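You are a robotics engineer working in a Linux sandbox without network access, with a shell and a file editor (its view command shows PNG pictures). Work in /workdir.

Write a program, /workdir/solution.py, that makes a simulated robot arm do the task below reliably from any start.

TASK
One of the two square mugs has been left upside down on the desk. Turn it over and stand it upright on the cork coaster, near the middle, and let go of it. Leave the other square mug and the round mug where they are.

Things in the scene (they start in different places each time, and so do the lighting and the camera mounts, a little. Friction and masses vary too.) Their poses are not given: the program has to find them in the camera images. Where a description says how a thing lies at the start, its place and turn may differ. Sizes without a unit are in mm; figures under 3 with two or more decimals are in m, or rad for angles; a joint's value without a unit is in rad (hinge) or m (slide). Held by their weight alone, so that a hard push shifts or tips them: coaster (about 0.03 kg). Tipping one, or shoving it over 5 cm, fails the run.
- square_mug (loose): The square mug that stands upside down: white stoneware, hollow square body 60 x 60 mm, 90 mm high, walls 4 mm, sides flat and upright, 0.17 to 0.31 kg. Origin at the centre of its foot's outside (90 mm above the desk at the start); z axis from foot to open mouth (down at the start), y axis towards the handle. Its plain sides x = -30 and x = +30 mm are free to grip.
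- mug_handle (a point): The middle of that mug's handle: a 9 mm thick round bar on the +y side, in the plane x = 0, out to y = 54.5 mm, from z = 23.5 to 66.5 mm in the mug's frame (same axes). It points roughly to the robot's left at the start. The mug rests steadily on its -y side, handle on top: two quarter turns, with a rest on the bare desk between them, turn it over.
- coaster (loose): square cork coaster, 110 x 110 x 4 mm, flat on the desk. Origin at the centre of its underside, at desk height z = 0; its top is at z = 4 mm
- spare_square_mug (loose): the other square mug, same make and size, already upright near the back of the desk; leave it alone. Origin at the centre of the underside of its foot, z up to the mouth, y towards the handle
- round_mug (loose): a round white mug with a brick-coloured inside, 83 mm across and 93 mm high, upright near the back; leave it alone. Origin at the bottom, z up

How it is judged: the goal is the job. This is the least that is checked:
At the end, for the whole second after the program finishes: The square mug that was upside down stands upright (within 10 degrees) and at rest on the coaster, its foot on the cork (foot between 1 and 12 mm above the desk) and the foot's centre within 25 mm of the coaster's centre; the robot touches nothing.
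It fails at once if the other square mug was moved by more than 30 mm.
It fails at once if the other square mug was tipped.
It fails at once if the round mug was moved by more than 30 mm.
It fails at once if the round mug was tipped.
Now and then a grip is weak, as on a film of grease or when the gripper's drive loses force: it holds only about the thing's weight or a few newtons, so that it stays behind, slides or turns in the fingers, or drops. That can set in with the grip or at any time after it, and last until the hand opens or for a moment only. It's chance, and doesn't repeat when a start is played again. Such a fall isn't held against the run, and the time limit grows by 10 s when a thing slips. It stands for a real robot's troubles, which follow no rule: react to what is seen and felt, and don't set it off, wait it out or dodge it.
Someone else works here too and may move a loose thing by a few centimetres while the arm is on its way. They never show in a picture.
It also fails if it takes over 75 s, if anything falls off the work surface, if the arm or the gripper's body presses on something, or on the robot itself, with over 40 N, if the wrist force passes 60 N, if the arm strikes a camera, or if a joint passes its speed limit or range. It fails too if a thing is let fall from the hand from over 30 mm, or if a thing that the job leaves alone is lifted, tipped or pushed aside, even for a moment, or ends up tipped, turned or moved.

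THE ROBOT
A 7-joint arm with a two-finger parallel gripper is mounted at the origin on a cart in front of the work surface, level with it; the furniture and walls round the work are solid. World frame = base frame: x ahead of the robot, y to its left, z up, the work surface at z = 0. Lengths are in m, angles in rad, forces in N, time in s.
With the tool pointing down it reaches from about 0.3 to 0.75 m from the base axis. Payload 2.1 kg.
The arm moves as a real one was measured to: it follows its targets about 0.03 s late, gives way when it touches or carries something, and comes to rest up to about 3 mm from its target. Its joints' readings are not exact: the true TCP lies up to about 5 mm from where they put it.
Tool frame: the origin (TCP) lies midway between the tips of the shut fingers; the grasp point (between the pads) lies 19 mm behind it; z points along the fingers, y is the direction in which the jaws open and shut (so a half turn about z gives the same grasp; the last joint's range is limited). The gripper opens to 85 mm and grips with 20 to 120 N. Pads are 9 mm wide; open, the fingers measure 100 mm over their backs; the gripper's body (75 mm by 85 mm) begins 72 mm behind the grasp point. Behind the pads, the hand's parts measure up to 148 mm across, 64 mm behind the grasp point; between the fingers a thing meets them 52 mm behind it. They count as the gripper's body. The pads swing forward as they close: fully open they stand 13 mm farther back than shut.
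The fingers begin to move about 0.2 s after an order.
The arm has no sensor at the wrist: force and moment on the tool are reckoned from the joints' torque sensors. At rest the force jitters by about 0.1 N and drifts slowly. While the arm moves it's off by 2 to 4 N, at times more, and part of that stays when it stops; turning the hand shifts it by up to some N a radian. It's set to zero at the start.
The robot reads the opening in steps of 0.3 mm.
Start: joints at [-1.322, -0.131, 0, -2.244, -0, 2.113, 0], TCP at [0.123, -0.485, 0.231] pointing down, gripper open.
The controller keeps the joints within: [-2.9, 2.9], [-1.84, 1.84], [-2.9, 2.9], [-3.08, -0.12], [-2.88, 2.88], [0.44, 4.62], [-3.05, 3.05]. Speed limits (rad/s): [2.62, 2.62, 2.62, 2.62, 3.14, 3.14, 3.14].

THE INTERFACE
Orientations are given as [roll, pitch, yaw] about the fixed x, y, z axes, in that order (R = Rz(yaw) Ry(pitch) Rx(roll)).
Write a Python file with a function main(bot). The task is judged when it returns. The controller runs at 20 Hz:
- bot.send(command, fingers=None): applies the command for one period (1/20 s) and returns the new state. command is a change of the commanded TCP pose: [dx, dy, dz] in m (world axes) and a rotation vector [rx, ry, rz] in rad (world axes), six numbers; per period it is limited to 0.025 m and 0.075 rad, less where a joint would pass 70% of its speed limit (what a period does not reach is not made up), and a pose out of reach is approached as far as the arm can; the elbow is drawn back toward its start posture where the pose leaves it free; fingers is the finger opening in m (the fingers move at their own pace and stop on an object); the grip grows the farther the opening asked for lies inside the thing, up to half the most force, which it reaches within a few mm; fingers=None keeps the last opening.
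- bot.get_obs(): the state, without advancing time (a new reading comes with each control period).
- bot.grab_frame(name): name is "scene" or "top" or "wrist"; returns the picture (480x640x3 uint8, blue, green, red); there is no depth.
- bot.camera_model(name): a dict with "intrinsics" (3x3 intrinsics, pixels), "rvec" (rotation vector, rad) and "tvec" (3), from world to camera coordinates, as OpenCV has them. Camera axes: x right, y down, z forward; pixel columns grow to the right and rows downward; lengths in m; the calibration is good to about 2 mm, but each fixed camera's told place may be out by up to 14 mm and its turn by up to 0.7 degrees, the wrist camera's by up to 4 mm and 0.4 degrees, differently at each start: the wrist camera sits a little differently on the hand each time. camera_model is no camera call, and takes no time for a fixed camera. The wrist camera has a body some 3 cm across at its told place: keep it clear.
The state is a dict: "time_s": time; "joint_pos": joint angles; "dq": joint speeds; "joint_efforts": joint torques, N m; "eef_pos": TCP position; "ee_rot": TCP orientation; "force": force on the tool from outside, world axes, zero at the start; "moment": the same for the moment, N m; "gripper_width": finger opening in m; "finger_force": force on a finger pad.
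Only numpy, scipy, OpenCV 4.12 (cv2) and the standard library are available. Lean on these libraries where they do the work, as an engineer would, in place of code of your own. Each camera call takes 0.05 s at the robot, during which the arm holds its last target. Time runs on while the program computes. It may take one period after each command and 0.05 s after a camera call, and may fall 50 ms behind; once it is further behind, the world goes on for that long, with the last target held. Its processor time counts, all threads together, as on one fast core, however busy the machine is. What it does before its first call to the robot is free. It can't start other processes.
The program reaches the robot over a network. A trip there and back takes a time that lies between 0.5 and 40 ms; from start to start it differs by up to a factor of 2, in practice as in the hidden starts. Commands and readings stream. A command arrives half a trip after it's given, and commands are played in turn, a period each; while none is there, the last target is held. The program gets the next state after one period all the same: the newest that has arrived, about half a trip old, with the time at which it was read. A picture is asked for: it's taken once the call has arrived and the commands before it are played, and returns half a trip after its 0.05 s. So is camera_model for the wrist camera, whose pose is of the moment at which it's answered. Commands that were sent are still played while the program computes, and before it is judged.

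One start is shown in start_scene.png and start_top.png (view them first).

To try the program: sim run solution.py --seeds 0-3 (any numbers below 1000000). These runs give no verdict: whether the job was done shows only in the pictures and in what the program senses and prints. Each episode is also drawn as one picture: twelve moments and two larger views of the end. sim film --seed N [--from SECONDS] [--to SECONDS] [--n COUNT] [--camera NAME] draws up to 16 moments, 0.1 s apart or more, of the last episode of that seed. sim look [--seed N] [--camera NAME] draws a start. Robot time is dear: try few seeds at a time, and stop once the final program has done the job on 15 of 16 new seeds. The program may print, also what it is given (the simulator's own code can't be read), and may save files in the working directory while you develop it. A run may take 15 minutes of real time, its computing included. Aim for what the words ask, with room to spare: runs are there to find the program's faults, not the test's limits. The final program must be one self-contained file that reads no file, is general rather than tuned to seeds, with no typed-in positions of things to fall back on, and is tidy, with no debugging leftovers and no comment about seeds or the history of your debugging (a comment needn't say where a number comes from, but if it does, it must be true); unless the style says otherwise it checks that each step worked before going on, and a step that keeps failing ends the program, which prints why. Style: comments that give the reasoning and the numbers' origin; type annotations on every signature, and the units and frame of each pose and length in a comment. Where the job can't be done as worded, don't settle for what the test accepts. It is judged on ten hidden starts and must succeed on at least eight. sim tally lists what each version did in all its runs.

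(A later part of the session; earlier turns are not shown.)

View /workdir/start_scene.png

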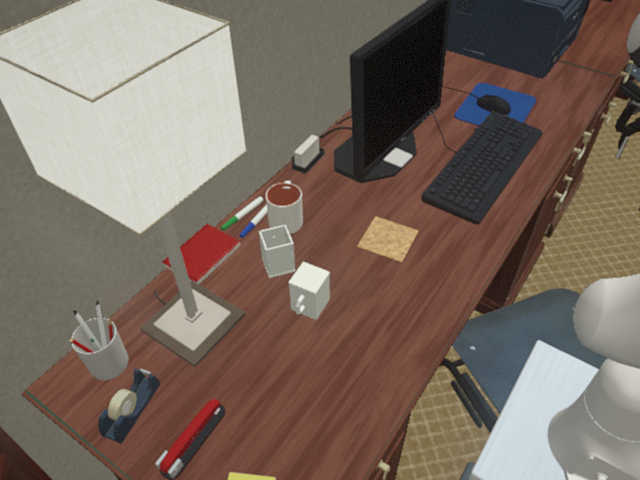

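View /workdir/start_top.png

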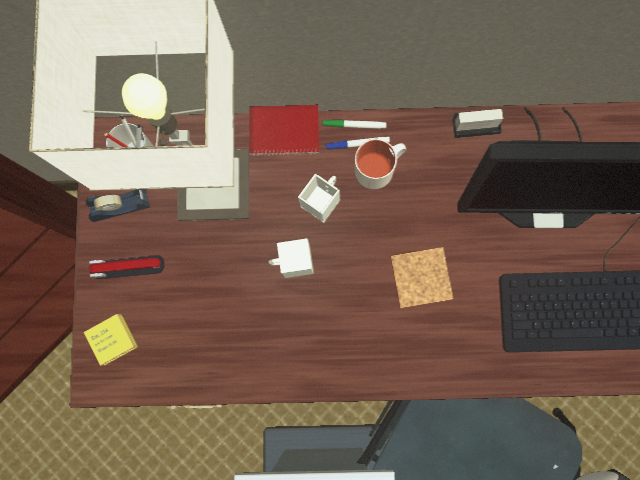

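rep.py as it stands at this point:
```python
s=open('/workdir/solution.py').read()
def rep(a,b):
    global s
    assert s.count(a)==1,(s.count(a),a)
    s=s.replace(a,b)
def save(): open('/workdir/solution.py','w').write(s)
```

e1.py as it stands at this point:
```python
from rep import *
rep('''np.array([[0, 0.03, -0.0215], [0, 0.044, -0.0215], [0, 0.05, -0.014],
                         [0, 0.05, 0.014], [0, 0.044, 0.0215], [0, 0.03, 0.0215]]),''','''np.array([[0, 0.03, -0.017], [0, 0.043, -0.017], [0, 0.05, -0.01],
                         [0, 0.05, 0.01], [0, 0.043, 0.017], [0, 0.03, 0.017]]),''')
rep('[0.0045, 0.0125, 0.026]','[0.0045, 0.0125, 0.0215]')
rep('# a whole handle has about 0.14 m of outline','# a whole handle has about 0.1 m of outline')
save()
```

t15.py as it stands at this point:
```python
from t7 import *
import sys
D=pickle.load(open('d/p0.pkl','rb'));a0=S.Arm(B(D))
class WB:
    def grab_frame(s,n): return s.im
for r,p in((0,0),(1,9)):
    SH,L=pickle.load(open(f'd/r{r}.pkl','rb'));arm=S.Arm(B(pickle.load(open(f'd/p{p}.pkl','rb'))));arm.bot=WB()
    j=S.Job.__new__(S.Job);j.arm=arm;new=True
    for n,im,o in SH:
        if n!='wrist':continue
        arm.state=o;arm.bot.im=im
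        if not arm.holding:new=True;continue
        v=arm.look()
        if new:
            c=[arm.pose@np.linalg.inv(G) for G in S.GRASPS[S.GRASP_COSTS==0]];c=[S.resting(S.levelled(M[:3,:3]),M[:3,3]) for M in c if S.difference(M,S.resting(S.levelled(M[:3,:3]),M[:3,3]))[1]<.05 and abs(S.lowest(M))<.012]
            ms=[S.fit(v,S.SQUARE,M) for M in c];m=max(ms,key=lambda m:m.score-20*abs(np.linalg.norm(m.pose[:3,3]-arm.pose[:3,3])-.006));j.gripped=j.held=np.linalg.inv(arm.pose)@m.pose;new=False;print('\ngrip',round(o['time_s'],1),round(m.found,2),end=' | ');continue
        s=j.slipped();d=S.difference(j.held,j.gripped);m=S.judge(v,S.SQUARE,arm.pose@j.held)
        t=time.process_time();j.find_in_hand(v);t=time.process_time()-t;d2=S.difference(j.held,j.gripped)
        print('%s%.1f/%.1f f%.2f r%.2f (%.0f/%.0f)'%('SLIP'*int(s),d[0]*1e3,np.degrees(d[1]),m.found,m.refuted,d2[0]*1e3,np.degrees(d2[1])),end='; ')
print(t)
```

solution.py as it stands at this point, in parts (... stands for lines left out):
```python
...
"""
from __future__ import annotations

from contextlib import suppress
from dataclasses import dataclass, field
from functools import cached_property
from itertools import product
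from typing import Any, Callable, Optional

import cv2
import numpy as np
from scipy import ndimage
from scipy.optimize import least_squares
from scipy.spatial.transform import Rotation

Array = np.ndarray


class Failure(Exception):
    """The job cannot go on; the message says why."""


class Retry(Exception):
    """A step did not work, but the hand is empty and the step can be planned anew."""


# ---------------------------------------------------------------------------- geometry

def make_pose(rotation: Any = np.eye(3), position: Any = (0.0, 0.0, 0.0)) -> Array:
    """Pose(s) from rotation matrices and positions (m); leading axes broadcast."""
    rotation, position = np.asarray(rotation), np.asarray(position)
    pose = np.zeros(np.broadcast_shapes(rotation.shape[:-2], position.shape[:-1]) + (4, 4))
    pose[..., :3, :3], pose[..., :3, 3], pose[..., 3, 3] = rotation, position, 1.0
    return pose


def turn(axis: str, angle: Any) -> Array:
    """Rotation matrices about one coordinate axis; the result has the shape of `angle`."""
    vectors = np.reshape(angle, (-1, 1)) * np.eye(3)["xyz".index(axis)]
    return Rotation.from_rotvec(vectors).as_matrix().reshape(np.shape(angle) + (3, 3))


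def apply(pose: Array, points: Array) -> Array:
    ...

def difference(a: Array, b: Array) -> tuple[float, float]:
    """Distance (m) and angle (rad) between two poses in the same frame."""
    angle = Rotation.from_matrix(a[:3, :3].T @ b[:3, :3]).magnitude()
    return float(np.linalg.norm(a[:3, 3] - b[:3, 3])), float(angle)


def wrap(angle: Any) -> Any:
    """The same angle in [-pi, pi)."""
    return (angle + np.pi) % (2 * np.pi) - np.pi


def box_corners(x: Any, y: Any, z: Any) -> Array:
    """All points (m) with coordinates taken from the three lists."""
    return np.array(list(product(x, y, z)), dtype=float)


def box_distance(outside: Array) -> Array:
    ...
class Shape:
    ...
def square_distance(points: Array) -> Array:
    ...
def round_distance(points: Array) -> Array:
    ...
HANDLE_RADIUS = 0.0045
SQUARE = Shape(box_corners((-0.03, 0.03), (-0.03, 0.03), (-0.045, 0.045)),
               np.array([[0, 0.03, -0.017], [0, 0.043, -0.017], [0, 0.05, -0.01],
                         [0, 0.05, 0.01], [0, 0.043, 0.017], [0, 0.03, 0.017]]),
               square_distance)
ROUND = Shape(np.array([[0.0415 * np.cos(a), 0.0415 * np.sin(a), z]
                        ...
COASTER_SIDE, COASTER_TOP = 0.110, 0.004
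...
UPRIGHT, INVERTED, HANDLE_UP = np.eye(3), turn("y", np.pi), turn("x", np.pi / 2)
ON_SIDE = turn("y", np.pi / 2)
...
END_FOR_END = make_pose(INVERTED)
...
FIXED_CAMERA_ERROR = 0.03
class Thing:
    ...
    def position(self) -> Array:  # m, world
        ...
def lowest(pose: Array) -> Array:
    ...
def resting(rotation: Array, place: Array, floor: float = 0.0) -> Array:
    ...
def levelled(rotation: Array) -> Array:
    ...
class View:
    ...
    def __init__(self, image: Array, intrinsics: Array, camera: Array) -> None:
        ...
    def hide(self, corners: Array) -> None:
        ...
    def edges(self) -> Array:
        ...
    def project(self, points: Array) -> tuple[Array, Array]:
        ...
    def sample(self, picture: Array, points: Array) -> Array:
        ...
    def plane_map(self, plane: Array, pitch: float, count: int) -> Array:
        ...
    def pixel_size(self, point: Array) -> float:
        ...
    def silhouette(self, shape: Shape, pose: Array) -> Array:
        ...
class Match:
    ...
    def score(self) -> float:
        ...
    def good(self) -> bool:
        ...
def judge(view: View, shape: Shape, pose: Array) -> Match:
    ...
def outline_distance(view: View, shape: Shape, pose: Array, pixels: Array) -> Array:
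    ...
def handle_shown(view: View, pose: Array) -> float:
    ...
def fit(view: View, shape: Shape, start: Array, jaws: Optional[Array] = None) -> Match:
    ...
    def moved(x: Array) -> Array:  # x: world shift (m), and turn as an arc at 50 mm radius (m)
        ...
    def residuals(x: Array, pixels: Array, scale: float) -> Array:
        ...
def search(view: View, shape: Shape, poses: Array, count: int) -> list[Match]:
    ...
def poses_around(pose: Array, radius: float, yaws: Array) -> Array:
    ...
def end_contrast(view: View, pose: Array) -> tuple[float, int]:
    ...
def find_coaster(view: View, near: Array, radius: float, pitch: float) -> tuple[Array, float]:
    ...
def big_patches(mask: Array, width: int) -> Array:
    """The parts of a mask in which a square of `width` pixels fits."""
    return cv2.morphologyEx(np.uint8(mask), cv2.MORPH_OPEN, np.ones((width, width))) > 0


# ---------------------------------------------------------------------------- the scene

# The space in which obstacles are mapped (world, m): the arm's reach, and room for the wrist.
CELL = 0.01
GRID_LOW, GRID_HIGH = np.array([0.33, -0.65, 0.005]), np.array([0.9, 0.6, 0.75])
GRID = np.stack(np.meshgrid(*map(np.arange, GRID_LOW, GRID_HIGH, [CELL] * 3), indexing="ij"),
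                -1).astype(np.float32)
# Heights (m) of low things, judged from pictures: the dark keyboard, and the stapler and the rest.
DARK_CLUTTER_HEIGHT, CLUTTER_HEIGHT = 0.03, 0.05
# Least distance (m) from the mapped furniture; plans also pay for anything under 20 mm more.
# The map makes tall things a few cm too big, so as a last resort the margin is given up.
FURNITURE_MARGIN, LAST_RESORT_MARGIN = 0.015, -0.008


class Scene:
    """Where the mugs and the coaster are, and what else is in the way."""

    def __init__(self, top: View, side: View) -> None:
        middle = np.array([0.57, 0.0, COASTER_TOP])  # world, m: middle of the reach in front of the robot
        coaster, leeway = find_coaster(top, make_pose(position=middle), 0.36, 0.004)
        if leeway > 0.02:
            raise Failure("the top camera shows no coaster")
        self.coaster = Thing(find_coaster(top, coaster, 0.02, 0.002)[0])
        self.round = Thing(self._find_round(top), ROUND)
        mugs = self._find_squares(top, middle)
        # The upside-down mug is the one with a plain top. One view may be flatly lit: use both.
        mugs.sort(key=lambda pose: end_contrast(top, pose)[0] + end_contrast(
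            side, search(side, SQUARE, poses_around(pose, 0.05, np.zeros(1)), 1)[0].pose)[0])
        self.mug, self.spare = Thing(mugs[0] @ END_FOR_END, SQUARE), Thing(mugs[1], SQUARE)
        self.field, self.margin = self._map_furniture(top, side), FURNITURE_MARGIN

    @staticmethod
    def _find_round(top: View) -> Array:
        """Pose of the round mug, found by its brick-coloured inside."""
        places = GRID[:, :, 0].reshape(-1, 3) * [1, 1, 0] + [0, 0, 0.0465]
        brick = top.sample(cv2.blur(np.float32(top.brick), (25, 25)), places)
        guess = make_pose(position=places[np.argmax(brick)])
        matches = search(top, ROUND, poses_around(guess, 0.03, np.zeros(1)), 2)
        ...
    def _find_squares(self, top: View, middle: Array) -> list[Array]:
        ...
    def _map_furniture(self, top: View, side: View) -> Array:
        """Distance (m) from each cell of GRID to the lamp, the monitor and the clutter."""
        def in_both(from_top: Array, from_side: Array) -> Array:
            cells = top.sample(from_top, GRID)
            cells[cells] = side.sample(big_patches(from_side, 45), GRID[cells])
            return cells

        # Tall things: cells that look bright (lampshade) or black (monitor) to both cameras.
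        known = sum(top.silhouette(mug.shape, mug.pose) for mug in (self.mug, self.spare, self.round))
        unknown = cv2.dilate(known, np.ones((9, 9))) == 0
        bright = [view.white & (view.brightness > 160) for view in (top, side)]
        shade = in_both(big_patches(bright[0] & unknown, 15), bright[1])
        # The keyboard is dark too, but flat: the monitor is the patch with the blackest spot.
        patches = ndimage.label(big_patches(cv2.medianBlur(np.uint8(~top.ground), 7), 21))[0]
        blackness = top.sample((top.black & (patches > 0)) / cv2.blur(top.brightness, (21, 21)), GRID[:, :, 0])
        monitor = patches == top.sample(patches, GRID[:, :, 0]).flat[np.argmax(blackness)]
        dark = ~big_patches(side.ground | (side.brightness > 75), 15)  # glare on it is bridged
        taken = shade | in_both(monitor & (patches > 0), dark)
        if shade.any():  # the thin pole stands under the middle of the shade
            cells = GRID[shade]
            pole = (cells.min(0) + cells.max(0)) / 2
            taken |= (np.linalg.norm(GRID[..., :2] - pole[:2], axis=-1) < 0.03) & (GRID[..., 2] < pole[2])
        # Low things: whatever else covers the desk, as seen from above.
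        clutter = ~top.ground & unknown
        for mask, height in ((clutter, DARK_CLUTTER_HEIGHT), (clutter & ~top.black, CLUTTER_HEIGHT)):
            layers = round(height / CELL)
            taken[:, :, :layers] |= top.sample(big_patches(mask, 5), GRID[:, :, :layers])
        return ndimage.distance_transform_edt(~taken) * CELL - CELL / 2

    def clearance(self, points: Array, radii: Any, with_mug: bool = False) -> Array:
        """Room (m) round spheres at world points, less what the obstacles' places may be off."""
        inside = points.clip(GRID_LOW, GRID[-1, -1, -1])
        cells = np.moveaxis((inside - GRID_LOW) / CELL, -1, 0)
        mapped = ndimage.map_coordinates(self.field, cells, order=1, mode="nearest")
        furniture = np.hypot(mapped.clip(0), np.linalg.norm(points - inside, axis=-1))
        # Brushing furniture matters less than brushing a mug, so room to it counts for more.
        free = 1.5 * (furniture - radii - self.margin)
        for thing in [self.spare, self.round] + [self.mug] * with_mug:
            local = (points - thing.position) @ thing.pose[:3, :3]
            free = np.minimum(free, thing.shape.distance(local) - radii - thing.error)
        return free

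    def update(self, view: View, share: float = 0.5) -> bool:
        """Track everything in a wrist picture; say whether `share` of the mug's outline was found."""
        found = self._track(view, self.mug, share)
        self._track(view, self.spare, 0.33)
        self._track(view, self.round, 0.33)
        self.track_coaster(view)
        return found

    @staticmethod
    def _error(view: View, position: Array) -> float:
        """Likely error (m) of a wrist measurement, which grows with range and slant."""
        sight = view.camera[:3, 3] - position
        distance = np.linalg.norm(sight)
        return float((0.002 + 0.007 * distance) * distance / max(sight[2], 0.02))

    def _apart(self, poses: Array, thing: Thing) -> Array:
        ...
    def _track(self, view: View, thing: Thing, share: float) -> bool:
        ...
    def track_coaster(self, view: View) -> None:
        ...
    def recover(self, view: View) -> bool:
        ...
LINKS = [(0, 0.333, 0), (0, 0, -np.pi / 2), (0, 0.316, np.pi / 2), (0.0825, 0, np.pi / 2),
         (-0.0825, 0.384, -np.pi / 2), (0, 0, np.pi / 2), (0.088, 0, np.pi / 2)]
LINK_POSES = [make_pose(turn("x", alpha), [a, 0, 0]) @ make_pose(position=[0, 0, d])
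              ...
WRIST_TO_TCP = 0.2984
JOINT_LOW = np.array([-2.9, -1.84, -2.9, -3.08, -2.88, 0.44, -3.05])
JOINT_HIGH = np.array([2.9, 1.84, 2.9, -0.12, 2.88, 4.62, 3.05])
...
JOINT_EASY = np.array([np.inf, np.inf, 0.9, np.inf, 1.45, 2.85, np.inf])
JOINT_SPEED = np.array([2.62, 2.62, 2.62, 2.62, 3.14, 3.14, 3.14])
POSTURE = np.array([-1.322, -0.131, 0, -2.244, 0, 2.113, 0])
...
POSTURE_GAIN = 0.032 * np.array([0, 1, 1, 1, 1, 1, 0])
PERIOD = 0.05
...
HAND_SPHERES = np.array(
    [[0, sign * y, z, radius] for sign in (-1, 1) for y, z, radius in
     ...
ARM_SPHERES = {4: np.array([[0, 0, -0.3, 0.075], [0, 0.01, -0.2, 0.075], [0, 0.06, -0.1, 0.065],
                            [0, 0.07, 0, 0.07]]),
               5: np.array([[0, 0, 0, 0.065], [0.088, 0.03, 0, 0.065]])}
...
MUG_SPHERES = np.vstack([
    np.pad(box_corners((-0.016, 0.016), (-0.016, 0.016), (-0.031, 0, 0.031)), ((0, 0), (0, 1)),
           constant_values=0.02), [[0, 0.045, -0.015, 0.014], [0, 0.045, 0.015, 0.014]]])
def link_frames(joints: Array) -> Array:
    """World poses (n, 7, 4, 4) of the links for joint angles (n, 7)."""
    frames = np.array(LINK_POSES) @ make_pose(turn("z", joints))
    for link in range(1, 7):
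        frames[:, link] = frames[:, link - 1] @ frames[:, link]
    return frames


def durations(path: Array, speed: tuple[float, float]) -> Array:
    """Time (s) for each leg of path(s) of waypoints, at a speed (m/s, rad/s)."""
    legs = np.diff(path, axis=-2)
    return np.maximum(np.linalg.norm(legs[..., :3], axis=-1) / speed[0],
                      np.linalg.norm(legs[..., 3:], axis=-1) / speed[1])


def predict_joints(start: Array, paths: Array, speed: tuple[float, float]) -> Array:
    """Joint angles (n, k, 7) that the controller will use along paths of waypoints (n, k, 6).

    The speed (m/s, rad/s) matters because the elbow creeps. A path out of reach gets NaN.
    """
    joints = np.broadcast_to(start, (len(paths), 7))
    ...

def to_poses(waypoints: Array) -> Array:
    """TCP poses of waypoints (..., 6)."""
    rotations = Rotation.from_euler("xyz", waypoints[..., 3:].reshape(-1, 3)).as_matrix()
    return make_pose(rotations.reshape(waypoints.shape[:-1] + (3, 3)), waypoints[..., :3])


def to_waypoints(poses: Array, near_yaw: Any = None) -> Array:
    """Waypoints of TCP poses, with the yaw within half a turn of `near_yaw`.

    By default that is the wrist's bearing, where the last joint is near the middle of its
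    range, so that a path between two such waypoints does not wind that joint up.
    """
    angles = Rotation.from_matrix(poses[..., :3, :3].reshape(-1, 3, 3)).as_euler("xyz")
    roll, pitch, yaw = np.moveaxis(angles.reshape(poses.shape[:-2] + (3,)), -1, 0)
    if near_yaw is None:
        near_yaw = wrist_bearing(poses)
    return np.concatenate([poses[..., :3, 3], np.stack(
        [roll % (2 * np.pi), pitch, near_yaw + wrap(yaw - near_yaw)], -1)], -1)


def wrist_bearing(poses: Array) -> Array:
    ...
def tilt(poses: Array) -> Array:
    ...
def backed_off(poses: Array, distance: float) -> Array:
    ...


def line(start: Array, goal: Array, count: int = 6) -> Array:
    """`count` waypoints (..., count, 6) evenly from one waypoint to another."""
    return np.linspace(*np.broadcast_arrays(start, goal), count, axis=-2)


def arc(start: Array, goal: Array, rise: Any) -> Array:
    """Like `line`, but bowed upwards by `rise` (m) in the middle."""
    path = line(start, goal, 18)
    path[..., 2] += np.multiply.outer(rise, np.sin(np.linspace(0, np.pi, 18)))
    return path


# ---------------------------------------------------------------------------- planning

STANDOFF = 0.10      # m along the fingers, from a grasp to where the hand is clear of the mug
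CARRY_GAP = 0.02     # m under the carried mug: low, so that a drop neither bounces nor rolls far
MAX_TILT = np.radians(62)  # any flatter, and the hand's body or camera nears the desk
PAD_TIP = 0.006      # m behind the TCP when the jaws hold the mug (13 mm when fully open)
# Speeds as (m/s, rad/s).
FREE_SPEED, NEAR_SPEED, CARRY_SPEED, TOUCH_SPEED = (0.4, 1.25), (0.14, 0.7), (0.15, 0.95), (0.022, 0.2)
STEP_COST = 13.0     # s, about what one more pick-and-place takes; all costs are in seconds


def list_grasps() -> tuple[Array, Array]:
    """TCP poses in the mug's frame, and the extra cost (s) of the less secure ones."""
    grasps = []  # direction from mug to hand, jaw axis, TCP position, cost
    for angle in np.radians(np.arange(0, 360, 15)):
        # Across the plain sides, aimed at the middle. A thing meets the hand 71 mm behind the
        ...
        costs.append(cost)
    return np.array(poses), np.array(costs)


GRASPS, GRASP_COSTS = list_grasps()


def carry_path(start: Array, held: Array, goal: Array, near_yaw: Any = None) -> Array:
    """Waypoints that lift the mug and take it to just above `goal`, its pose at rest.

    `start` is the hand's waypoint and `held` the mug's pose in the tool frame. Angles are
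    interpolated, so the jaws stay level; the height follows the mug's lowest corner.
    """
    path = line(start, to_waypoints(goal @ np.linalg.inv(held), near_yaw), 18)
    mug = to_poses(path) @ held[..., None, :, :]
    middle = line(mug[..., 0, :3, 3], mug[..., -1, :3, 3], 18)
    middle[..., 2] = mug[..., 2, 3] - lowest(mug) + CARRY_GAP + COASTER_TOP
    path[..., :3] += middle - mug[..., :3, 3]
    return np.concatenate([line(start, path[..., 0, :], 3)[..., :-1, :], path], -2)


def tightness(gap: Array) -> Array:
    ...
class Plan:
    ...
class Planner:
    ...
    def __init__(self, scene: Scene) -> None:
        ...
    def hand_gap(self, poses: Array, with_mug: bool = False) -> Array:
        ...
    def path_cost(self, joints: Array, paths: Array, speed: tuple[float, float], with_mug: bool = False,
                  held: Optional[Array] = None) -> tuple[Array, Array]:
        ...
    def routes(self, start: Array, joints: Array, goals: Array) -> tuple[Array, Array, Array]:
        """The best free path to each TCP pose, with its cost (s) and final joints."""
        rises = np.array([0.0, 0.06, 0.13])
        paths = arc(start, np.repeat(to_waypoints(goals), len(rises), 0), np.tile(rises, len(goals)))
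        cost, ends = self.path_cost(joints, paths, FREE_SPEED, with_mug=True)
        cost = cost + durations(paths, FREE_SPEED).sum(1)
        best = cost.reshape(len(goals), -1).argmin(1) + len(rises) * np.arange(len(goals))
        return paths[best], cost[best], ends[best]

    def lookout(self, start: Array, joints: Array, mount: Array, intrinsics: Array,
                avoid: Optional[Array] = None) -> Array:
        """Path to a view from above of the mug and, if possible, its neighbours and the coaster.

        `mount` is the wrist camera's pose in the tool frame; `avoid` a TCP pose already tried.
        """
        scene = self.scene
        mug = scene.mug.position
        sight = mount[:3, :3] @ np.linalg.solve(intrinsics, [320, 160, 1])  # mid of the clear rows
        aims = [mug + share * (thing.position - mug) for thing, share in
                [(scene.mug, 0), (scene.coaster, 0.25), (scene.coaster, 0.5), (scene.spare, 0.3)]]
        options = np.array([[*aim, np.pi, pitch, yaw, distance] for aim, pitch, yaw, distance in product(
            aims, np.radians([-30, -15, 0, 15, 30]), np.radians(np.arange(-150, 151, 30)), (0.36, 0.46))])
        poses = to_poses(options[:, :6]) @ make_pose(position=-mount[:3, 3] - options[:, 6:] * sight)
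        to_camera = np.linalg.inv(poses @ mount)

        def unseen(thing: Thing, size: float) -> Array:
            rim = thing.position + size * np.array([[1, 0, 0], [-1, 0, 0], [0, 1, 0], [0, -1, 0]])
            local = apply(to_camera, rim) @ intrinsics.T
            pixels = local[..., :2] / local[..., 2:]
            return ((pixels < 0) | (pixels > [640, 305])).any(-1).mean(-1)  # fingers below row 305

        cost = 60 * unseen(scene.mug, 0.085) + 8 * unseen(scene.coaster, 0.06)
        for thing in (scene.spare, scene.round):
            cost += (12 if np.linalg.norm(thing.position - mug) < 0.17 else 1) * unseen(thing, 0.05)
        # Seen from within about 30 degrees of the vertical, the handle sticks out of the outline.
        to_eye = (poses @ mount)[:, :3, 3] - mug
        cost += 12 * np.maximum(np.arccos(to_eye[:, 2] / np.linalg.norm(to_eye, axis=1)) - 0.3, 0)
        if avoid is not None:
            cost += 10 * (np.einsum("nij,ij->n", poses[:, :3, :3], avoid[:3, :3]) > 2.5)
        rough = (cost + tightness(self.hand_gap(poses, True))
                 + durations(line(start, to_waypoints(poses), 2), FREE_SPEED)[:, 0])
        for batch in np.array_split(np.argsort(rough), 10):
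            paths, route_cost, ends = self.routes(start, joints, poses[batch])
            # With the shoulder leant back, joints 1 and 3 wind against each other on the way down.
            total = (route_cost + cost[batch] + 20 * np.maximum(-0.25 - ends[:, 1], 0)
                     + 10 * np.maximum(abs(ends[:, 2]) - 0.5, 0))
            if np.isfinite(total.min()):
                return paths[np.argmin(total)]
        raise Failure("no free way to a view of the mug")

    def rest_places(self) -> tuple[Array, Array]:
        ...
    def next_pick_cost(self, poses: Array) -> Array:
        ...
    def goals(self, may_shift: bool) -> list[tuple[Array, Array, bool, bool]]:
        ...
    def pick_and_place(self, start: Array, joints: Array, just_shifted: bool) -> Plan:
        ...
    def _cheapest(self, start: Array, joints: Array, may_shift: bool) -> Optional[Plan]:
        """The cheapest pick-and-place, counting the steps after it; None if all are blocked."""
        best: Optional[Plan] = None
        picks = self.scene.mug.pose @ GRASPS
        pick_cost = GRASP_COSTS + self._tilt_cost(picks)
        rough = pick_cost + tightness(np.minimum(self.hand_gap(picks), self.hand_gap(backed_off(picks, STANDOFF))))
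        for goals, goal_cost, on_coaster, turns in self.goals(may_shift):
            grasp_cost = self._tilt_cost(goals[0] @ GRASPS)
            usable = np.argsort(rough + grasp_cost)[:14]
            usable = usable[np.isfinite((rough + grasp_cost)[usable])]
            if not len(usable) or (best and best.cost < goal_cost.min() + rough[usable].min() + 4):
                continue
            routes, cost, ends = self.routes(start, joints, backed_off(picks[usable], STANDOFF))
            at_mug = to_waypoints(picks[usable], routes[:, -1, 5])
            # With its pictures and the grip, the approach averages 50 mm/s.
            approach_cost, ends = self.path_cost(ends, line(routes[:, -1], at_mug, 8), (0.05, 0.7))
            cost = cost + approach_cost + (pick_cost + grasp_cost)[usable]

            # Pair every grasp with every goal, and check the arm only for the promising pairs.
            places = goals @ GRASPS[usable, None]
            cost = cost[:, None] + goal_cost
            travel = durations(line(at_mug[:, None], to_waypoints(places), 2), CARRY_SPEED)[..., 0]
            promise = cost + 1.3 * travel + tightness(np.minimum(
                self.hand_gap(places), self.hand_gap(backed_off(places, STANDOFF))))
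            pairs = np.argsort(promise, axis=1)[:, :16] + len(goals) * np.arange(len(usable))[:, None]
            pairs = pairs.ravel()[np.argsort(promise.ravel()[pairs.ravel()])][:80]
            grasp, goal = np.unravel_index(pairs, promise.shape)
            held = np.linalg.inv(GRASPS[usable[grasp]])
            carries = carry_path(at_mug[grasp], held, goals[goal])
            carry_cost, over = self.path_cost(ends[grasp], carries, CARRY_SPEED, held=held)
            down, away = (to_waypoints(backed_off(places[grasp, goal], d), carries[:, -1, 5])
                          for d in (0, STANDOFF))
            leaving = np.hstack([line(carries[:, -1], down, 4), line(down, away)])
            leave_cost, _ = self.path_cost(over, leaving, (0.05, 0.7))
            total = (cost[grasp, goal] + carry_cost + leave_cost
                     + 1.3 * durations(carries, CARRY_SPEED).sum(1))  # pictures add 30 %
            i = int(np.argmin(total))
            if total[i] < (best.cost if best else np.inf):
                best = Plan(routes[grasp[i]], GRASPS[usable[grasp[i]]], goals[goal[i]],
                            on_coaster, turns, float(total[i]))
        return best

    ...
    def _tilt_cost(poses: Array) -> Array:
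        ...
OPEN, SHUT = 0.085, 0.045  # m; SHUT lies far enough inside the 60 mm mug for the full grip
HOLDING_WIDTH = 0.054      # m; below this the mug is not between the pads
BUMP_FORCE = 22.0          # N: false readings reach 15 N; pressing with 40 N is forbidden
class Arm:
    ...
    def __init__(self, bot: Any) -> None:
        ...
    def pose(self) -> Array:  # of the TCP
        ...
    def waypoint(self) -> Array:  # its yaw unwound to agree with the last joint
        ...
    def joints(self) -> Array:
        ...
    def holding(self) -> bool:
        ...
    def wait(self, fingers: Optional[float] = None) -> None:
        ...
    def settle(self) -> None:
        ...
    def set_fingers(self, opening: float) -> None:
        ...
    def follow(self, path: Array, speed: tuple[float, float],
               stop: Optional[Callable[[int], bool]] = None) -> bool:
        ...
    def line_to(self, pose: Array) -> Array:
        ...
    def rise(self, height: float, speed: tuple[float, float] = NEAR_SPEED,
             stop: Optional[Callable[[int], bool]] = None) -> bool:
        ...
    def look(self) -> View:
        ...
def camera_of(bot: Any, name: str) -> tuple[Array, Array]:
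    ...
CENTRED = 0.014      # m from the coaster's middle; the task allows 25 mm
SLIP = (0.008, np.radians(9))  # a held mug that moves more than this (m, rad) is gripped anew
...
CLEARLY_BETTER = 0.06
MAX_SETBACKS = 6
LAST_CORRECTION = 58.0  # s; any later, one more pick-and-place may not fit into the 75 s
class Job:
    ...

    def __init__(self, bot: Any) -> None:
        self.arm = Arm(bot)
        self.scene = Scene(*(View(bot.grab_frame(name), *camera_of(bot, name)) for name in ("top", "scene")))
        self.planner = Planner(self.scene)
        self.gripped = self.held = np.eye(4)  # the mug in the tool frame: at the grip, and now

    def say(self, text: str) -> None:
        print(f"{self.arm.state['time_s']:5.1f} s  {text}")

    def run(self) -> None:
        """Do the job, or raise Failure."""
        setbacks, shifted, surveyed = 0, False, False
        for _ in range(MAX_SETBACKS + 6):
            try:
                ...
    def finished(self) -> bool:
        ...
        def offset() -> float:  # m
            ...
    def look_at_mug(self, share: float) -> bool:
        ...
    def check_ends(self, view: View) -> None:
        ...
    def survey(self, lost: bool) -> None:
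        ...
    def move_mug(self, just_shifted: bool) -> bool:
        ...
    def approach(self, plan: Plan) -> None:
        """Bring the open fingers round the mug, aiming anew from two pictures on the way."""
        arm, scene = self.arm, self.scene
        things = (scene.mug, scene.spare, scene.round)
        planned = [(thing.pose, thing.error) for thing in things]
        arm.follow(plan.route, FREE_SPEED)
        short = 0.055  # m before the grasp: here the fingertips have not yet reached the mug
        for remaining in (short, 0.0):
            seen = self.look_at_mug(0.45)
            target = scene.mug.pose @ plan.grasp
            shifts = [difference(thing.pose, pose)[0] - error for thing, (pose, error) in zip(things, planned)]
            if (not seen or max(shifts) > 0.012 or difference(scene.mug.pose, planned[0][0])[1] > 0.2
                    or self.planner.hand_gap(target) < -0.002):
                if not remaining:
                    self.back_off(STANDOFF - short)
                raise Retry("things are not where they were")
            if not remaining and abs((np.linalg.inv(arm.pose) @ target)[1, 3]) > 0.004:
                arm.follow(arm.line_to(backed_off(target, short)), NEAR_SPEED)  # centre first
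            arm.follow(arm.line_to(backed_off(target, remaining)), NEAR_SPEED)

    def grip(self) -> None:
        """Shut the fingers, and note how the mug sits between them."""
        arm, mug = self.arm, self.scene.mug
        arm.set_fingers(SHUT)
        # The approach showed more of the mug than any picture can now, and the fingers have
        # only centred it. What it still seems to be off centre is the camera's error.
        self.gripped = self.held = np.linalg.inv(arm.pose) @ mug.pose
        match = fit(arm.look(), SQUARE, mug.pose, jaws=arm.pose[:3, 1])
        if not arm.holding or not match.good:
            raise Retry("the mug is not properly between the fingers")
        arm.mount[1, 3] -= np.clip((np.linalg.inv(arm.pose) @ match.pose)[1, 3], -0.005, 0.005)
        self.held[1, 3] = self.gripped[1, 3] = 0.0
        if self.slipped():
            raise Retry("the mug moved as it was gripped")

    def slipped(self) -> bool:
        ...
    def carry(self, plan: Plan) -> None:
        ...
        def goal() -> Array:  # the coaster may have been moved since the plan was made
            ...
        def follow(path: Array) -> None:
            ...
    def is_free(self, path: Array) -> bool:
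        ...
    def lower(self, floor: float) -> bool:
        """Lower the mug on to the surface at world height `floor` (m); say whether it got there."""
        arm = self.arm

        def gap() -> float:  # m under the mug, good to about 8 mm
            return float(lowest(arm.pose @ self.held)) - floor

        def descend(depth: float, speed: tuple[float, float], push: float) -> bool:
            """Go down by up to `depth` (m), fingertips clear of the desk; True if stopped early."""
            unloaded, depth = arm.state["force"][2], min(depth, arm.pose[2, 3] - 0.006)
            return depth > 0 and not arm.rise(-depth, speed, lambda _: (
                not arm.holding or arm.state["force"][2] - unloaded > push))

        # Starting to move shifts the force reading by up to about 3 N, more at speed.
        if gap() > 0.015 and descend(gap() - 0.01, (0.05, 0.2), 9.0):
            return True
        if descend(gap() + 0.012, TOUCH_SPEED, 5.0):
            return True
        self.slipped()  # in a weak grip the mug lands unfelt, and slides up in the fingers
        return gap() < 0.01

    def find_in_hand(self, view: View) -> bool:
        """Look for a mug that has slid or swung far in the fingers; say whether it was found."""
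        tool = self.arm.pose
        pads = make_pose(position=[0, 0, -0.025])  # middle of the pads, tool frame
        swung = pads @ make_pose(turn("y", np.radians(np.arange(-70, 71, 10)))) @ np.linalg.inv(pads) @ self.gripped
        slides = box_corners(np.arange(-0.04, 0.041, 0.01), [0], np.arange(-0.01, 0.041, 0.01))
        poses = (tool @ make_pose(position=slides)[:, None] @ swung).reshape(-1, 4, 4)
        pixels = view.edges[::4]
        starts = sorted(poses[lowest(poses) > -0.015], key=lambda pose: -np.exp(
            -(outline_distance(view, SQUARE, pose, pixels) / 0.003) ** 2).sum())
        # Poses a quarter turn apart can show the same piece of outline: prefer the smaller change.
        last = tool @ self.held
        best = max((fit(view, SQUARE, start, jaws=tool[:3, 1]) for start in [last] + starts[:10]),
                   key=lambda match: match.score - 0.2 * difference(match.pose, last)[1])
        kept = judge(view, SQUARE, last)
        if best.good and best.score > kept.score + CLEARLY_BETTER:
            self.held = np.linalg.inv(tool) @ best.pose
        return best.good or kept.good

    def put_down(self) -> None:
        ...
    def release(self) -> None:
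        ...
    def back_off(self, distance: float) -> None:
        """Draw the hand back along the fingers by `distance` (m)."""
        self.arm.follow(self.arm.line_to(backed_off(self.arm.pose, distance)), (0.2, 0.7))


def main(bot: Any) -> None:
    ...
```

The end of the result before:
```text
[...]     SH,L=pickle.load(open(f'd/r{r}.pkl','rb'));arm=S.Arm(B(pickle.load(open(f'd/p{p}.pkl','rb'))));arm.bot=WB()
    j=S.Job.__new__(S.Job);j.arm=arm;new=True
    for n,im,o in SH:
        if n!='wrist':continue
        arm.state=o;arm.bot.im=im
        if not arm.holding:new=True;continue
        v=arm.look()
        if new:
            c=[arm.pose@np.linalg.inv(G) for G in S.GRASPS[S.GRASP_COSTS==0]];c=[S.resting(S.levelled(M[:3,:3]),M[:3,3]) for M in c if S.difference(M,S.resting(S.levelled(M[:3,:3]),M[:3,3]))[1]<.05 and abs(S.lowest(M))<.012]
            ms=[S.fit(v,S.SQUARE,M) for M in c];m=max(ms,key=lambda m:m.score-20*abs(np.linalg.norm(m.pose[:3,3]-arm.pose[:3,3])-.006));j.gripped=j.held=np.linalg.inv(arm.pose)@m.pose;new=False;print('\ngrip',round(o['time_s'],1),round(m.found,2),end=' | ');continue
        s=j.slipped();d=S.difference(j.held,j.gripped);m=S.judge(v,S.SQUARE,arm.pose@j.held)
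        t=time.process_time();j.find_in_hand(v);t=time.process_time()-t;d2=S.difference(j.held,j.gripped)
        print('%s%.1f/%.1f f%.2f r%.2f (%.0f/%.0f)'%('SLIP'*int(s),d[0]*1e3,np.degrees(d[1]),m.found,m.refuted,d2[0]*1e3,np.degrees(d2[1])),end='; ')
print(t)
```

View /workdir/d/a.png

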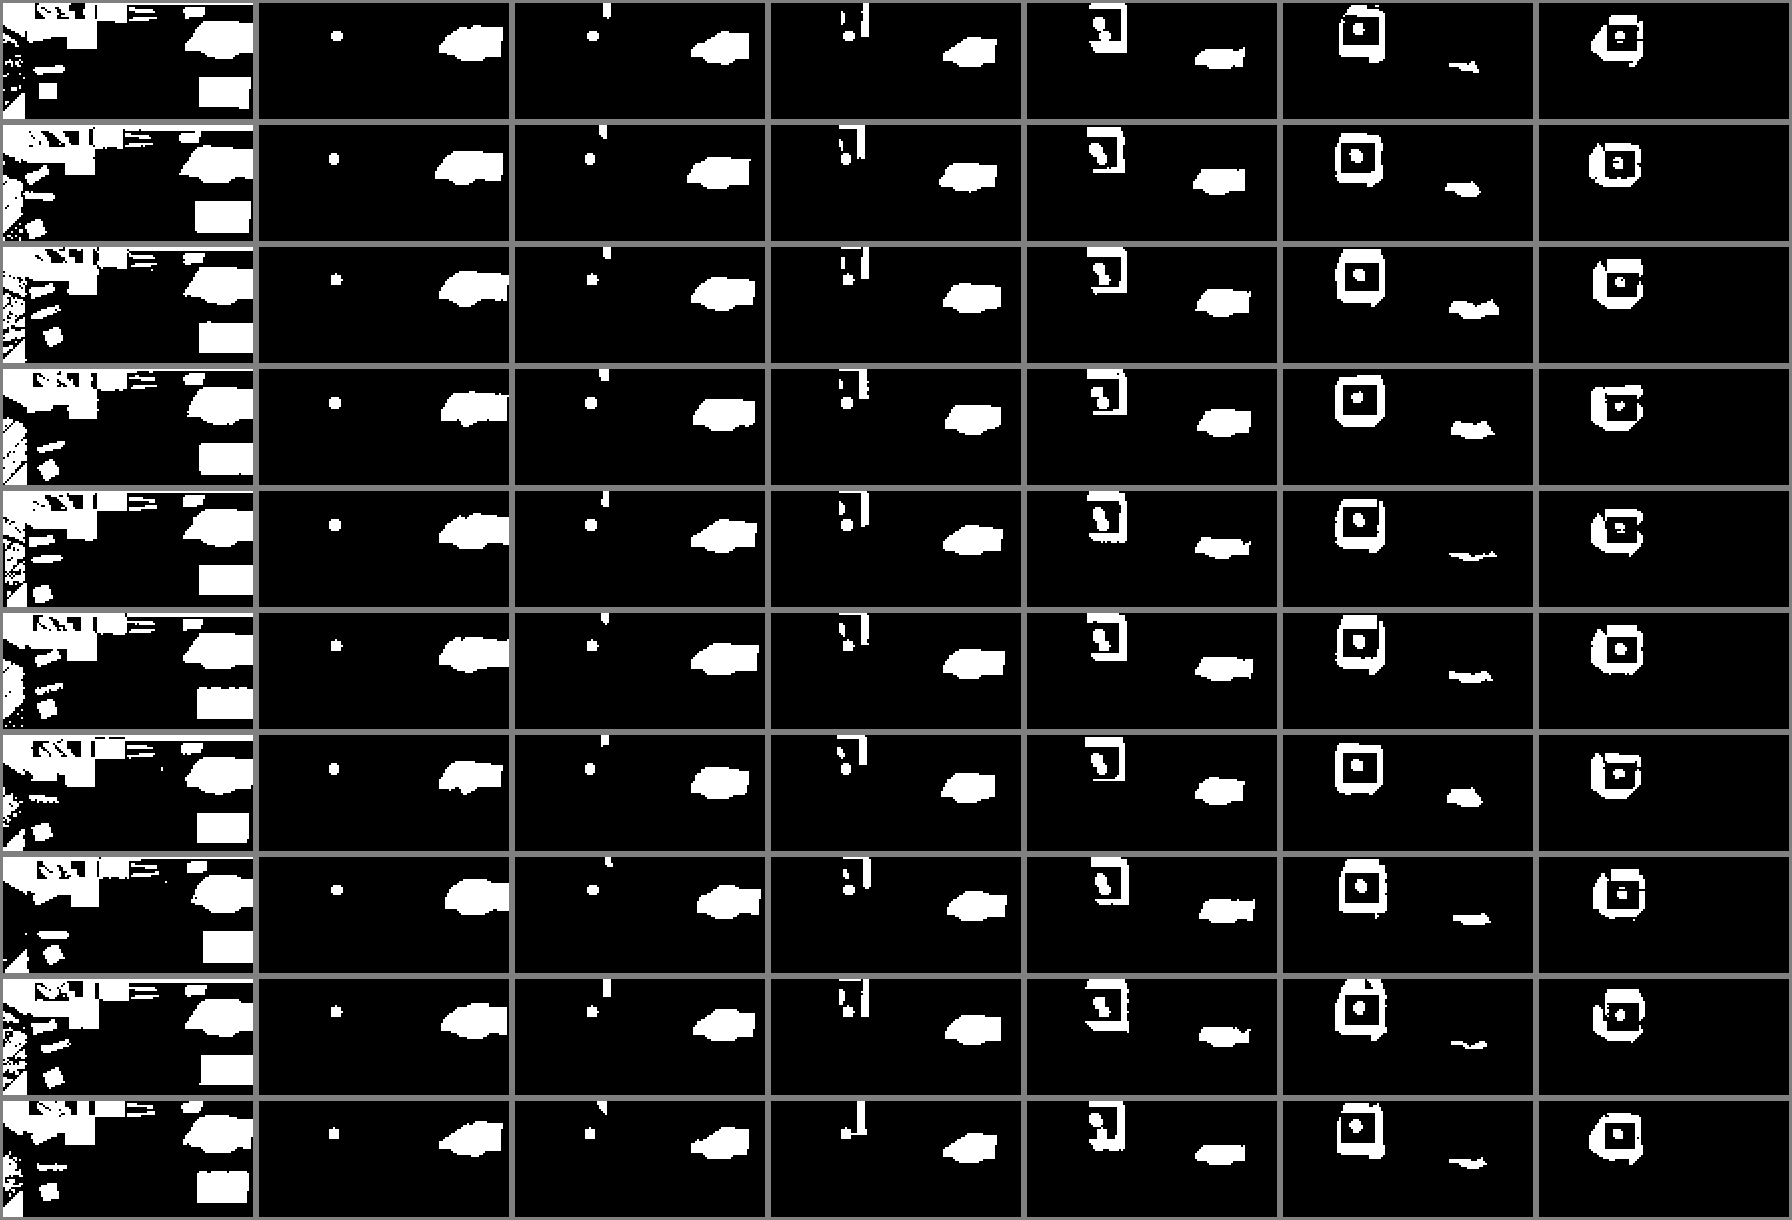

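```bash
cd /workdir && cat > e1.py <<'E'
from rep import *
import rep as R
rep('from typing import Any, Callable, Optional\n','from typing import Any, Callable, Optional\n')
rep('import numpy as np\n','import numpy as np\nfrom numpy.typing import ArrayLike\n')
rep('Array = np.ndarray\n','Array = np.ndarray\nSpeed = tuple[float, float]  # of the TCP: (m/s, rad/s)\nRobot = Any  # the `bot` that main is given\n')
rep('"""A step did not work, but the hand is empty and the step can be planned anew."""','"""A step did not work, but can be planned anew once the hand is empty."""')
rep('def make_pose(rotation: Any = np.eye(3), position: Any = (0.0, 0.0, 0.0))','def make_pose(rotation: ArrayLike = np.eye(3), position: ArrayLike = (0.0, 0.0, 0.0))')
rep('def turn(axis: str, angle: Any)','def turn(axis: str, angle: ArrayLike)')
rep('def wrap(angle: Any) -> Any:','def wrap(angle: Array) -> Array:')
rep('def box_corners(x: Any, y: Any, z: Any)','def box_corners(x: ArrayLike, y: ArrayLike, z: ArrayLike)')
rep('radii: Any, with_mug','radii: ArrayLike, with_mug')
rep('def to_waypoints(poses: Array, near_yaw: Any = None)','def to_waypoints(poses: Array, near_yaw: Optional[ArrayLike] = None)')
rep('rise: Any)','rise: ArrayLike)')
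rep('goal: Array, near_yaw: Any = None)','goal: Array, near_yaw: Optional[ArrayLike] = None)')
R.s=R.s.replace('speed: tuple[float, float]','speed: Speed').replace('bot: Any','bot: Robot')
rep('''        mugs.sort(key=lambda pose: end_contrast(top, pose)[0] + end_contrast(
            side, search(side, SQUARE, poses_around(pose, 0.05, np.zeros(1)), 1)[0].pose)[0])
''','''        mugs.sort(key=lambda pose: end_contrast(top, pose)[0] + sum(
            end_contrast(side, match.pose)[0]
            for match in search(side, SQUARE, poses_around(pose, 0.05, np.zeros(1)), 1)))
''')
rep('''# Speeds as (m/s, rad/s).
FREE_SPEED, NEAR_SPEED, CARRY_SPEED, TOUCH_SPEED = (0.4, 1.25), (0.14, 0.7), (0.15, 0.95), (0.022, 0.2)
STEP_COST = 13.0     # s, about what one more pick-and-place takes; all costs are in seconds
''','''STEP_COST = 13.0     # s: a pick-and-place takes about 10 s and adds risk; all costs are in seconds
FREE_SPEED: Speed = (0.4, 1.25)     # below the controller's limit of 0.5 m/s and 1.5 rad/s
NEAR_SPEED: Speed = (0.14, 0.7)     # open fingers going round the mug
BACK_SPEED: Speed = (0.2, 0.7)      # open fingers leaving it
PAUSED_SPEED: Speed = (0.05, 0.7)   # those two on average, with the stops to look, grip or let go
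CARRY_SPEED: Speed = (0.15, 0.95)
LOWER_SPEED: Speed = (0.05, 0.2)
TOUCH_SPEED: Speed = (0.022, 0.2)   # about 1 mm a period, so that the touch is felt in time
''')
rep('''            # With its pictures and the grip, the approach averages 50 mm/s.
            approach_cost, ends = self.path_cost(ends, line(routes[:, -1], at_mug, 8), (0.05, 0.7))''','''            approach_cost, ends = self.path_cost(ends, line(routes[:, -1], at_mug, 8), PAUSED_SPEED)''')
rep('self.path_cost(over, leaving, (0.05, 0.7))','self.path_cost(over, leaving, PAUSED_SPEED)')
rep('descend(gap() - 0.01, (0.05, 0.2), 9.0)','descend(gap() - 0.01, LOWER_SPEED, 9.0)')
rep('distance)), (0.2, 0.7))','distance)), BACK_SPEED)')
rep('# pictures add 30 %','# the stops for pictures add about 30 %')
rep('''    def rise(self, height: float, speed: Speed = NEAR_SPEED,
             stop: Optional[Callable[[int], bool]] = None) -> bool:
        """Move straight up by `height` (m), or down if it is negative."""
        return self.follow(self.line_to(make_pose(position=[0, 0, height]) @ self.pose), speed, stop)

''','')
rep('''            """Go down by up to `depth` (m), fingertips clear of the desk; True if stopped early."""
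            unloaded, depth = arm.state["force"][2], min(depth, arm.pose[2, 3] - 0.006)
            return depth > 0 and not arm.rise(-depth, speed, lambda _: (
''','''            """Go down by up to `depth` (m); True if stopped early by an upward `push` (N) or a drop."""
            unloaded = arm.state["force"][2]
            depth = min(depth, arm.pose[2, 3] - 0.006)  # the fingertips stay clear of the desk
            path = arm.line_to(make_pose(position=[0, 0, -depth]) @ arm.pose)
            return depth > 0 and not arm.follow(path, speed, lambda _: (
''')
rep('''        blackness = top.sample((top.black & (patches > 0)) / cv2.blur(top.brightness, (21, 21)), GRID[:, :, 0])
        monitor = patches == top.sample(patches, GRID[:, :, 0]).flat[np.argmax(blackness)]
''','''        desk = GRID[:, :, 0]
        blackness = top.sample((top.black & (patches > 0)) / cv2.blur(top.brightness, (21, 21)), desk)
        monitor = patches == top.sample(patches, desk).flat[np.argmax(blackness)]
''')
rep('''        rough = pick_cost + tightness(np.minimum(self.hand_gap(picks), self.hand_gap(backed_off(picks, STANDOFF))))
''','''        rough = pick_cost + self._room_cost(picks)
''')
rep('''            promise = cost + 1.3 * travel + tightness(np.minimum(
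                self.hand_gap(places), self.hand_gap(backed_off(places, STANDOFF))))
''','''            promise = cost + 1.3 * travel + self._room_cost(places)
''')
rep('''    @staticmethod
    def _tilt_cost''','''    def _room_cost(self, poses: Array) -> Array:
        """Cost (s) of the tightness round the hand at TCP poses and at their stand-offs."""
        return tightness(np.minimum(self.hand_gap(poses), self.hand_gap(backed_off(poses, STANDOFF))))

    @staticmethod
    def _tilt_cost''')
rep('''            shifts = [difference(thing.pose, pose)[0] - error for thing, (pose, error) in zip(things, planned)]
            if (not seen or max(shifts) > 0.012 or''','''            shift = max(difference(thing.pose, pose)[0] - error  # m, beyond what the plan allowed for
                        for thing, (pose, error) in zip(things, planned))
            if (not seen or shift > 0.012 or''')
rep('''        swung = pads @ make_pose(turn("y", np.radians(np.arange(-70, 71, 10)))) @ np.linalg.inv(pads) @ self.gripped
        slides = box_corners(np.arange(-0.04, 0.041, 0.01), [0], np.arange(-0.01, 0.041, 0.01))
''','''        swings = make_pose(turn("y", np.radians(np.arange(-70, 71, 10))))  # about the jaws' axis
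        swung = pads @ swings @ np.linalg.inv(pads) @ self.gripped  # the mug, tool frame
        slides = box_corners(np.arange(-0.04, 0.041, 0.01), [0], np.arange(-0.01, 0.041, 0.01))  # m
''')
rep('# middle of the pads, tool frame','# middle of the pads; m, tool frame')
rep('''        self.gripped = self.held = np.linalg.inv(arm.pose) @ mug.pose
''','''        self.held = np.linalg.inv(arm.pose) @ mug.pose
        self.held[1, 3] = 0.0
        self.gripped = self.held
''')
rep('''        self.held[1, 3] = self.gripped[1, 3] = 0.0
''','')
rep('''def main(bot: Robot) -> None:
''','''def main(bot: Robot) -> None:
    """Do the job; if it has to be given up, print why."""
''')
rep('''    def say(self, text: str) -> None:
''','''    def say(self, text: str) -> None:
        """Report progress, with the robot's time."""
''')
rep('''    def path_cost(self, joints: Array, paths: Array, speed: Speed, with_mug: bool = False,
                  held: Optional[Array] = None) -> tuple[Array, Array]:
        """Cost (s) of the risks on paths (n, k, 6) from `joints`, and the joints at their ends."""
''','''    def path_cost(self, joints: Array, paths: Array, speed: Speed, with_mug: bool = False,
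                  held: Optional[Array] = None) -> tuple[Array, Array]:
        """Cost (s) of the risks on paths (n, k, 6) from `joints`, and the joints at their ends.

        `with_mug` makes the mug an obstacle; `held` gives its poses (n) in the tool frame if carried.
        """
''')
rep('''        """The best free path to each TCP pose, with its cost (s) and final joints."""
        rises = np.array([0.0, 0.06, 0.13])
''','''        """The best free path from waypoint `start` to each TCP pose, its cost (s) and final joints."""
        rises = np.array([0.0, 0.06, 0.13])  # m: straight, or bowed over a 90 mm mug
''')
rep('''        def unseen(thing: Thing, size: float) -> Array:
''','''        def unseen(thing: Thing, size: float) -> Array:  # share of a circle of `size` (m) out of view
''')
rep('''        options = np.array([[*aim,''','''        # Each option is a waypoint at the point aimed at, and the camera's distance (m) from it.
        options = np.array([[*aim,''')
save()
E
python3 e1.py && awk 'length>110{print FILENAME":"FNR": "length}' solution.py; python3 -c "
import ast
t=ast.parse(open('solution.py').read())
for n in ast.walk(t):
    if isinstance(n,ast.FunctionDef):
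        if n.returns is None or any(a.annotation is None and a.arg!='self' for a in n.args.args): print('unannotated',n.name)
import solution"; python3 -m pyflakes solution.py 2>/dev/null; grep -n -i "seed\|debug\|todo" solution.py; python3 --version; OMP_NUM_THREADS=1 timeout 600 python3 t9.py | tail -30; python3 t15.py | cut -c1-400
```

```text
Python 3.13.15
  coaster cost 3.6 cpu 0.11 pick [ 0.47 -0.04 -0.79 -1.57] place [ 0.46 -0.21  0.79 -1.83] gaps 0.067 0.117 jaw 0 tcp [-0.    -0.005 -0.005] q [-0.9  2.2  2.6] [0.8 1.9 0.6] m0.015
  end look [ 0.44 -0.33  0.32  3.14  0.26 -1.57]
  qmax [1.32 0.46 0.54 2.5  0.94 2.6  2.59]
5 look [ 0.49 -0.04  0.33  3.14  0.   -0.52] cpu 0.07 1 1 0 1
  turn cost 20.1 cpu 0.14 pick [ 0.47  0.07 -0.52 -1.86] place [ 0.43 -0.03  1.05 -1.57] gaps 0.036 0.064 jaw 0 tcp [-0.    -0.003  0.005] q [-0.5  2.1  2.6] [0.9 1.8 0.4] m0.015
  coaster cost 3.9 cpu 0.11 pick [ 0.43 -0.04 -0.79 -1.57] place [ 0.43 -0.21  0.79 -1.57] gaps 0.067 0.098 jaw 0 tcp [-0.    -0.005 -0.005] q [-1.   2.2  2.7] [0.6 1.8 0.5] m0.015
  end look [ 0.41 -0.34  0.3   3.14  0.26 -1.57]
  qmax [1.32 0.56 0.93 2.6  1.01 2.61 2.68]
6 look [ 0.56 -0.05  0.34  3.14  0.    0.52] cpu 0.07 1 0 1 1
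  turn cost 18.6 cpu 0.16 pick [ 0.51 -0.06 -0.79 -1.68] place [ 0.43 -0.08  0.79 -1.57] gaps 0.047 0.067 jaw 0 tcp [-0.    -0.005  0.005] q [-0.8  2.1  2.5] [0.7 2.  0.5] m0.015
  coaster cost 3.7 cpu 0.11 pick [ 0.43 -0.08 -0.79 -1.57] place [ 0.51 -0.25  0.79 -2.09] gaps 0.067 0.071 jaw 0 tcp [-0.    -0.005 -0.005] q [-1.1  2.2  2.6] [0.9 2.  0.8] m0.015
  end look [ 0.43 -0.35  0.32  3.14  0.26 -2.09]
  qmax [1.32 0.5  0.85 2.61 1.07 2.59 2.65]
7 look [ 0.51 -0.2   0.33  3.14  0.   -0.52] cpu 0.07 1 1 0 1
  turn cost 27.5 cpu 0.16 pick [ 0.48 -0.12 -1.05 -1.92] place [ 0.43 -0.12  0.52 -1.57] gaps 0.055 0.069 jaw 0 tcp [-0.    -0.006  0.004] q [-0.8  1.8  2.6] [0.6 2.2 0.6] m0.015
  coaster cost 3.4 cpu 0.11 pick [ 0.43 -0.12 -0.79 -1.57] place [ 0.49 -0.29  0.79 -1.83] gaps 0.067 0.067 jaw 0 tcp [-0.    -0.005 -0.005] q [-1.1  2.3  2.6] [0.6 1.8 0.7] m0.015
  end look [ 0.41 -0.39  0.31  3.14  0.26 -2.09]
  qmax [1.32 0.73 0.94 2.6  1.15 2.59 2.75]
8 look [ 0.54 -0.09  0.32  3.14  0.   -0.  ] cpu 0.08 1 1 0 1
  shift cost 30.6 cpu 0.30 pick [ 0.45  0.04 -0.79  1.49] place [ 0.43 -0.04 -0.79  1.49] gaps 0.026 0.098 jaw 0 tcp [-0.     0.005  0.005] q [ 1.   2.2 -2.6] [ 0.8  2.1 -2.6] m0.015
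  turn cost 17.9 cpu 0.16 pick [ 0.43 -0.04  0.79  1.49] place [ 0.43 -0.04 -0.79  1.57] gaps 0.040 0.067 jaw 0 tcp [-0.    -0.005  0.005] q [-0.9  2.1 -0.5] [ 0.8  2.  -2.7] m0.015
  coaster cost 3.7 cpu 0.12 pick [ 0.43 -0.04  0.79  1.57] place [ 0.54 -0.18 -0.79  1.05] gaps 0.034 0.058 jaw 0 tcp [-0.    -0.005 -0.005] q [-1.   2.2 -0.5] [ 1.   2.1 -2.4] m0.015
  end look [ 0.53 -0.14  0.35  3.14 -0.26  0.52]
  qmax [1.32 0.44 0.76 2.62 0.98 2.59 2.66]
9 look [ 0.65 -0.06  0.33  3.14  0.   -0.52] cpu 0.08 1 1 0 1
  shift cost 53.6 cpu 0.23 pick [ 0.65  0.06 -0.26  1.29] place [ 0.51 -0.04 -0.26  1.64] gaps 0.012 0.133 jaw 0 tcp [ 0.    -0.003 -0.011] q [ 0.2  2.5 -1.5] [ 0.3  2.4 -2.1] m0.015
  turn cost 17.7 cpu 0.18 pick [ 0.51 -0.04  0.79  1.64] place [ 0.47 -0.08 -0.79  1.57] gaps 0.112 0.067 jaw 0 tcp [-0.    -0.005  0.005] q [-0.9  2.2 -0.7] [ 0.7  2.  -2.6] m0.015
  coaster cost 4.2 cpu 0.11 pick [ 0.47 -0.08  0.79  1.57] place [ 0.57 -0.27 -0.79  0.52] gaps 0.067 0.063 jaw 0 tcp [-0.    -0.005 -0.005] q [-1.   2.2 -0.6] [ 1.2  2.5 -2.2] m0.015
  end look [ 0.58 -0.18  0.35  3.14 -0.26 -0.52]
  qmax [1.32 0.5  0.51 2.48 1.24 2.54 2.6 ]

grip 7.4 0.42 | 0.0/0.0 f0.42 r0.00 (0/0); 0.0/0.0 f0.42 r0.00 (0/0); 0.0/0.0 f0.42 r0.00 (0/0); 0.0/0.0 f0.42 r0.00 (0/0); 
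grip 16.2 0.66 | 0.0/0.0 f0.66 r0.00 (0/0); 0.0/0.0 f0.66 r0.00 (0/0); 0.0/0.0 f0.66 r0.00 (0/0); 0.0/0.0 f0.66 r0.00 (0/0); 0.0/0.0 f0.66 r0.00 (0/0); 0.0/0.0 f0.66 r0.00 (0/0); 0.0/0.0 f0.59 r0.00 (0/0); 0.0/0.0 f0.65 r0.00 (0/0); 
grip 27.1 0.49 | 2.4/1.5 f0.48 r0.00 (2/1); 2.4/1.5 f0.48 r0.00 (2/1); 2.4/1.5 f0.48 r0.00 (2/1); 2.4/1.5 f0.48 r0.00 (2/1); 2.4/1.5 f0.48 r0.00 (2/1); 2.4/1.5 f0.45 r0.00 (2/1); 2.4/1.5 f0.45 r0.00 (2/1); 2.4/1.5 f0.43 r0.00 (2/1); 
grip 40.4 0.45 | 0.0/0.0 f0.45 r0.00 (0/0); 0.0/0.0 f0.45 r0.00 (0/0); 
grip 47.4 0.44 | 0.0/0.0 f0.44 r0.00 (0/0); 0.0/0.0 f0.44 r0.00 (0/0); 0.0/0.0 f0.44 r0.00 (0/0); 0.0/0.0 f0.44 r0.00 (0/0); 
grip 7.9 0.27 | SLIP14.7/0.9 f0.42 r0.00 (15/1); SLIP14.7/0.9 f0.41 r0.00 (15/1); SLIP14.7/0.9 f0.42 r0.00 (15/1); SLIP14.7/0.9 f0.41 r0.00 (15/1); SLIP14.7/0.9 f0.41 r0.00 (15/1); 
grip 17.0 0.65 | 0.0/0.0 f0.65 r0.00 (0/0); 0.0/0.0 f0.65 r0.00 (0/0); 0.0/0.0 f0.65 r0.00 (0/0); 0.0/0.0 f0.65 r0.00 (0/0); 0.0/0.0 f0.65 r0.00 (0/0); 0.0/0.0 f0.65 r0.00 (0/0); 0.0/0.0 f0.61 r0.00 (0/0); 0.0/0.0 f0.64 r0.00 (0/0); 
grip 28.1 0.48 | 0.0/0.0 f0.48 r0.00 (0/0); 0.0/0.0 f0.48 r0.00 (0/0); 0.0/0.0 f0.48 r0.00 (0/0); 0.0/0.0 f0.48 r0.00 (0/0); 0.0/0.0 f0.48 r0.00 (0/0); 0.0/0.0 f0.44 r0.00 (0/0); 0.0/0.0 f0.44 r0.00 (0/0); 0.0/0.0 f0.44 r0.00 (0/0); 
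grip 42.0 0.42 | 0.0/0.0 f0.42 r0.00 (0/0); 0.0/0.0 f0.42 r0.00 (0/0); 0.0/0.0 f0.43 r0.00 (0/0); 0.0/0.0 f0.43 r0.00 (0/0); 0.3847021979999994
```

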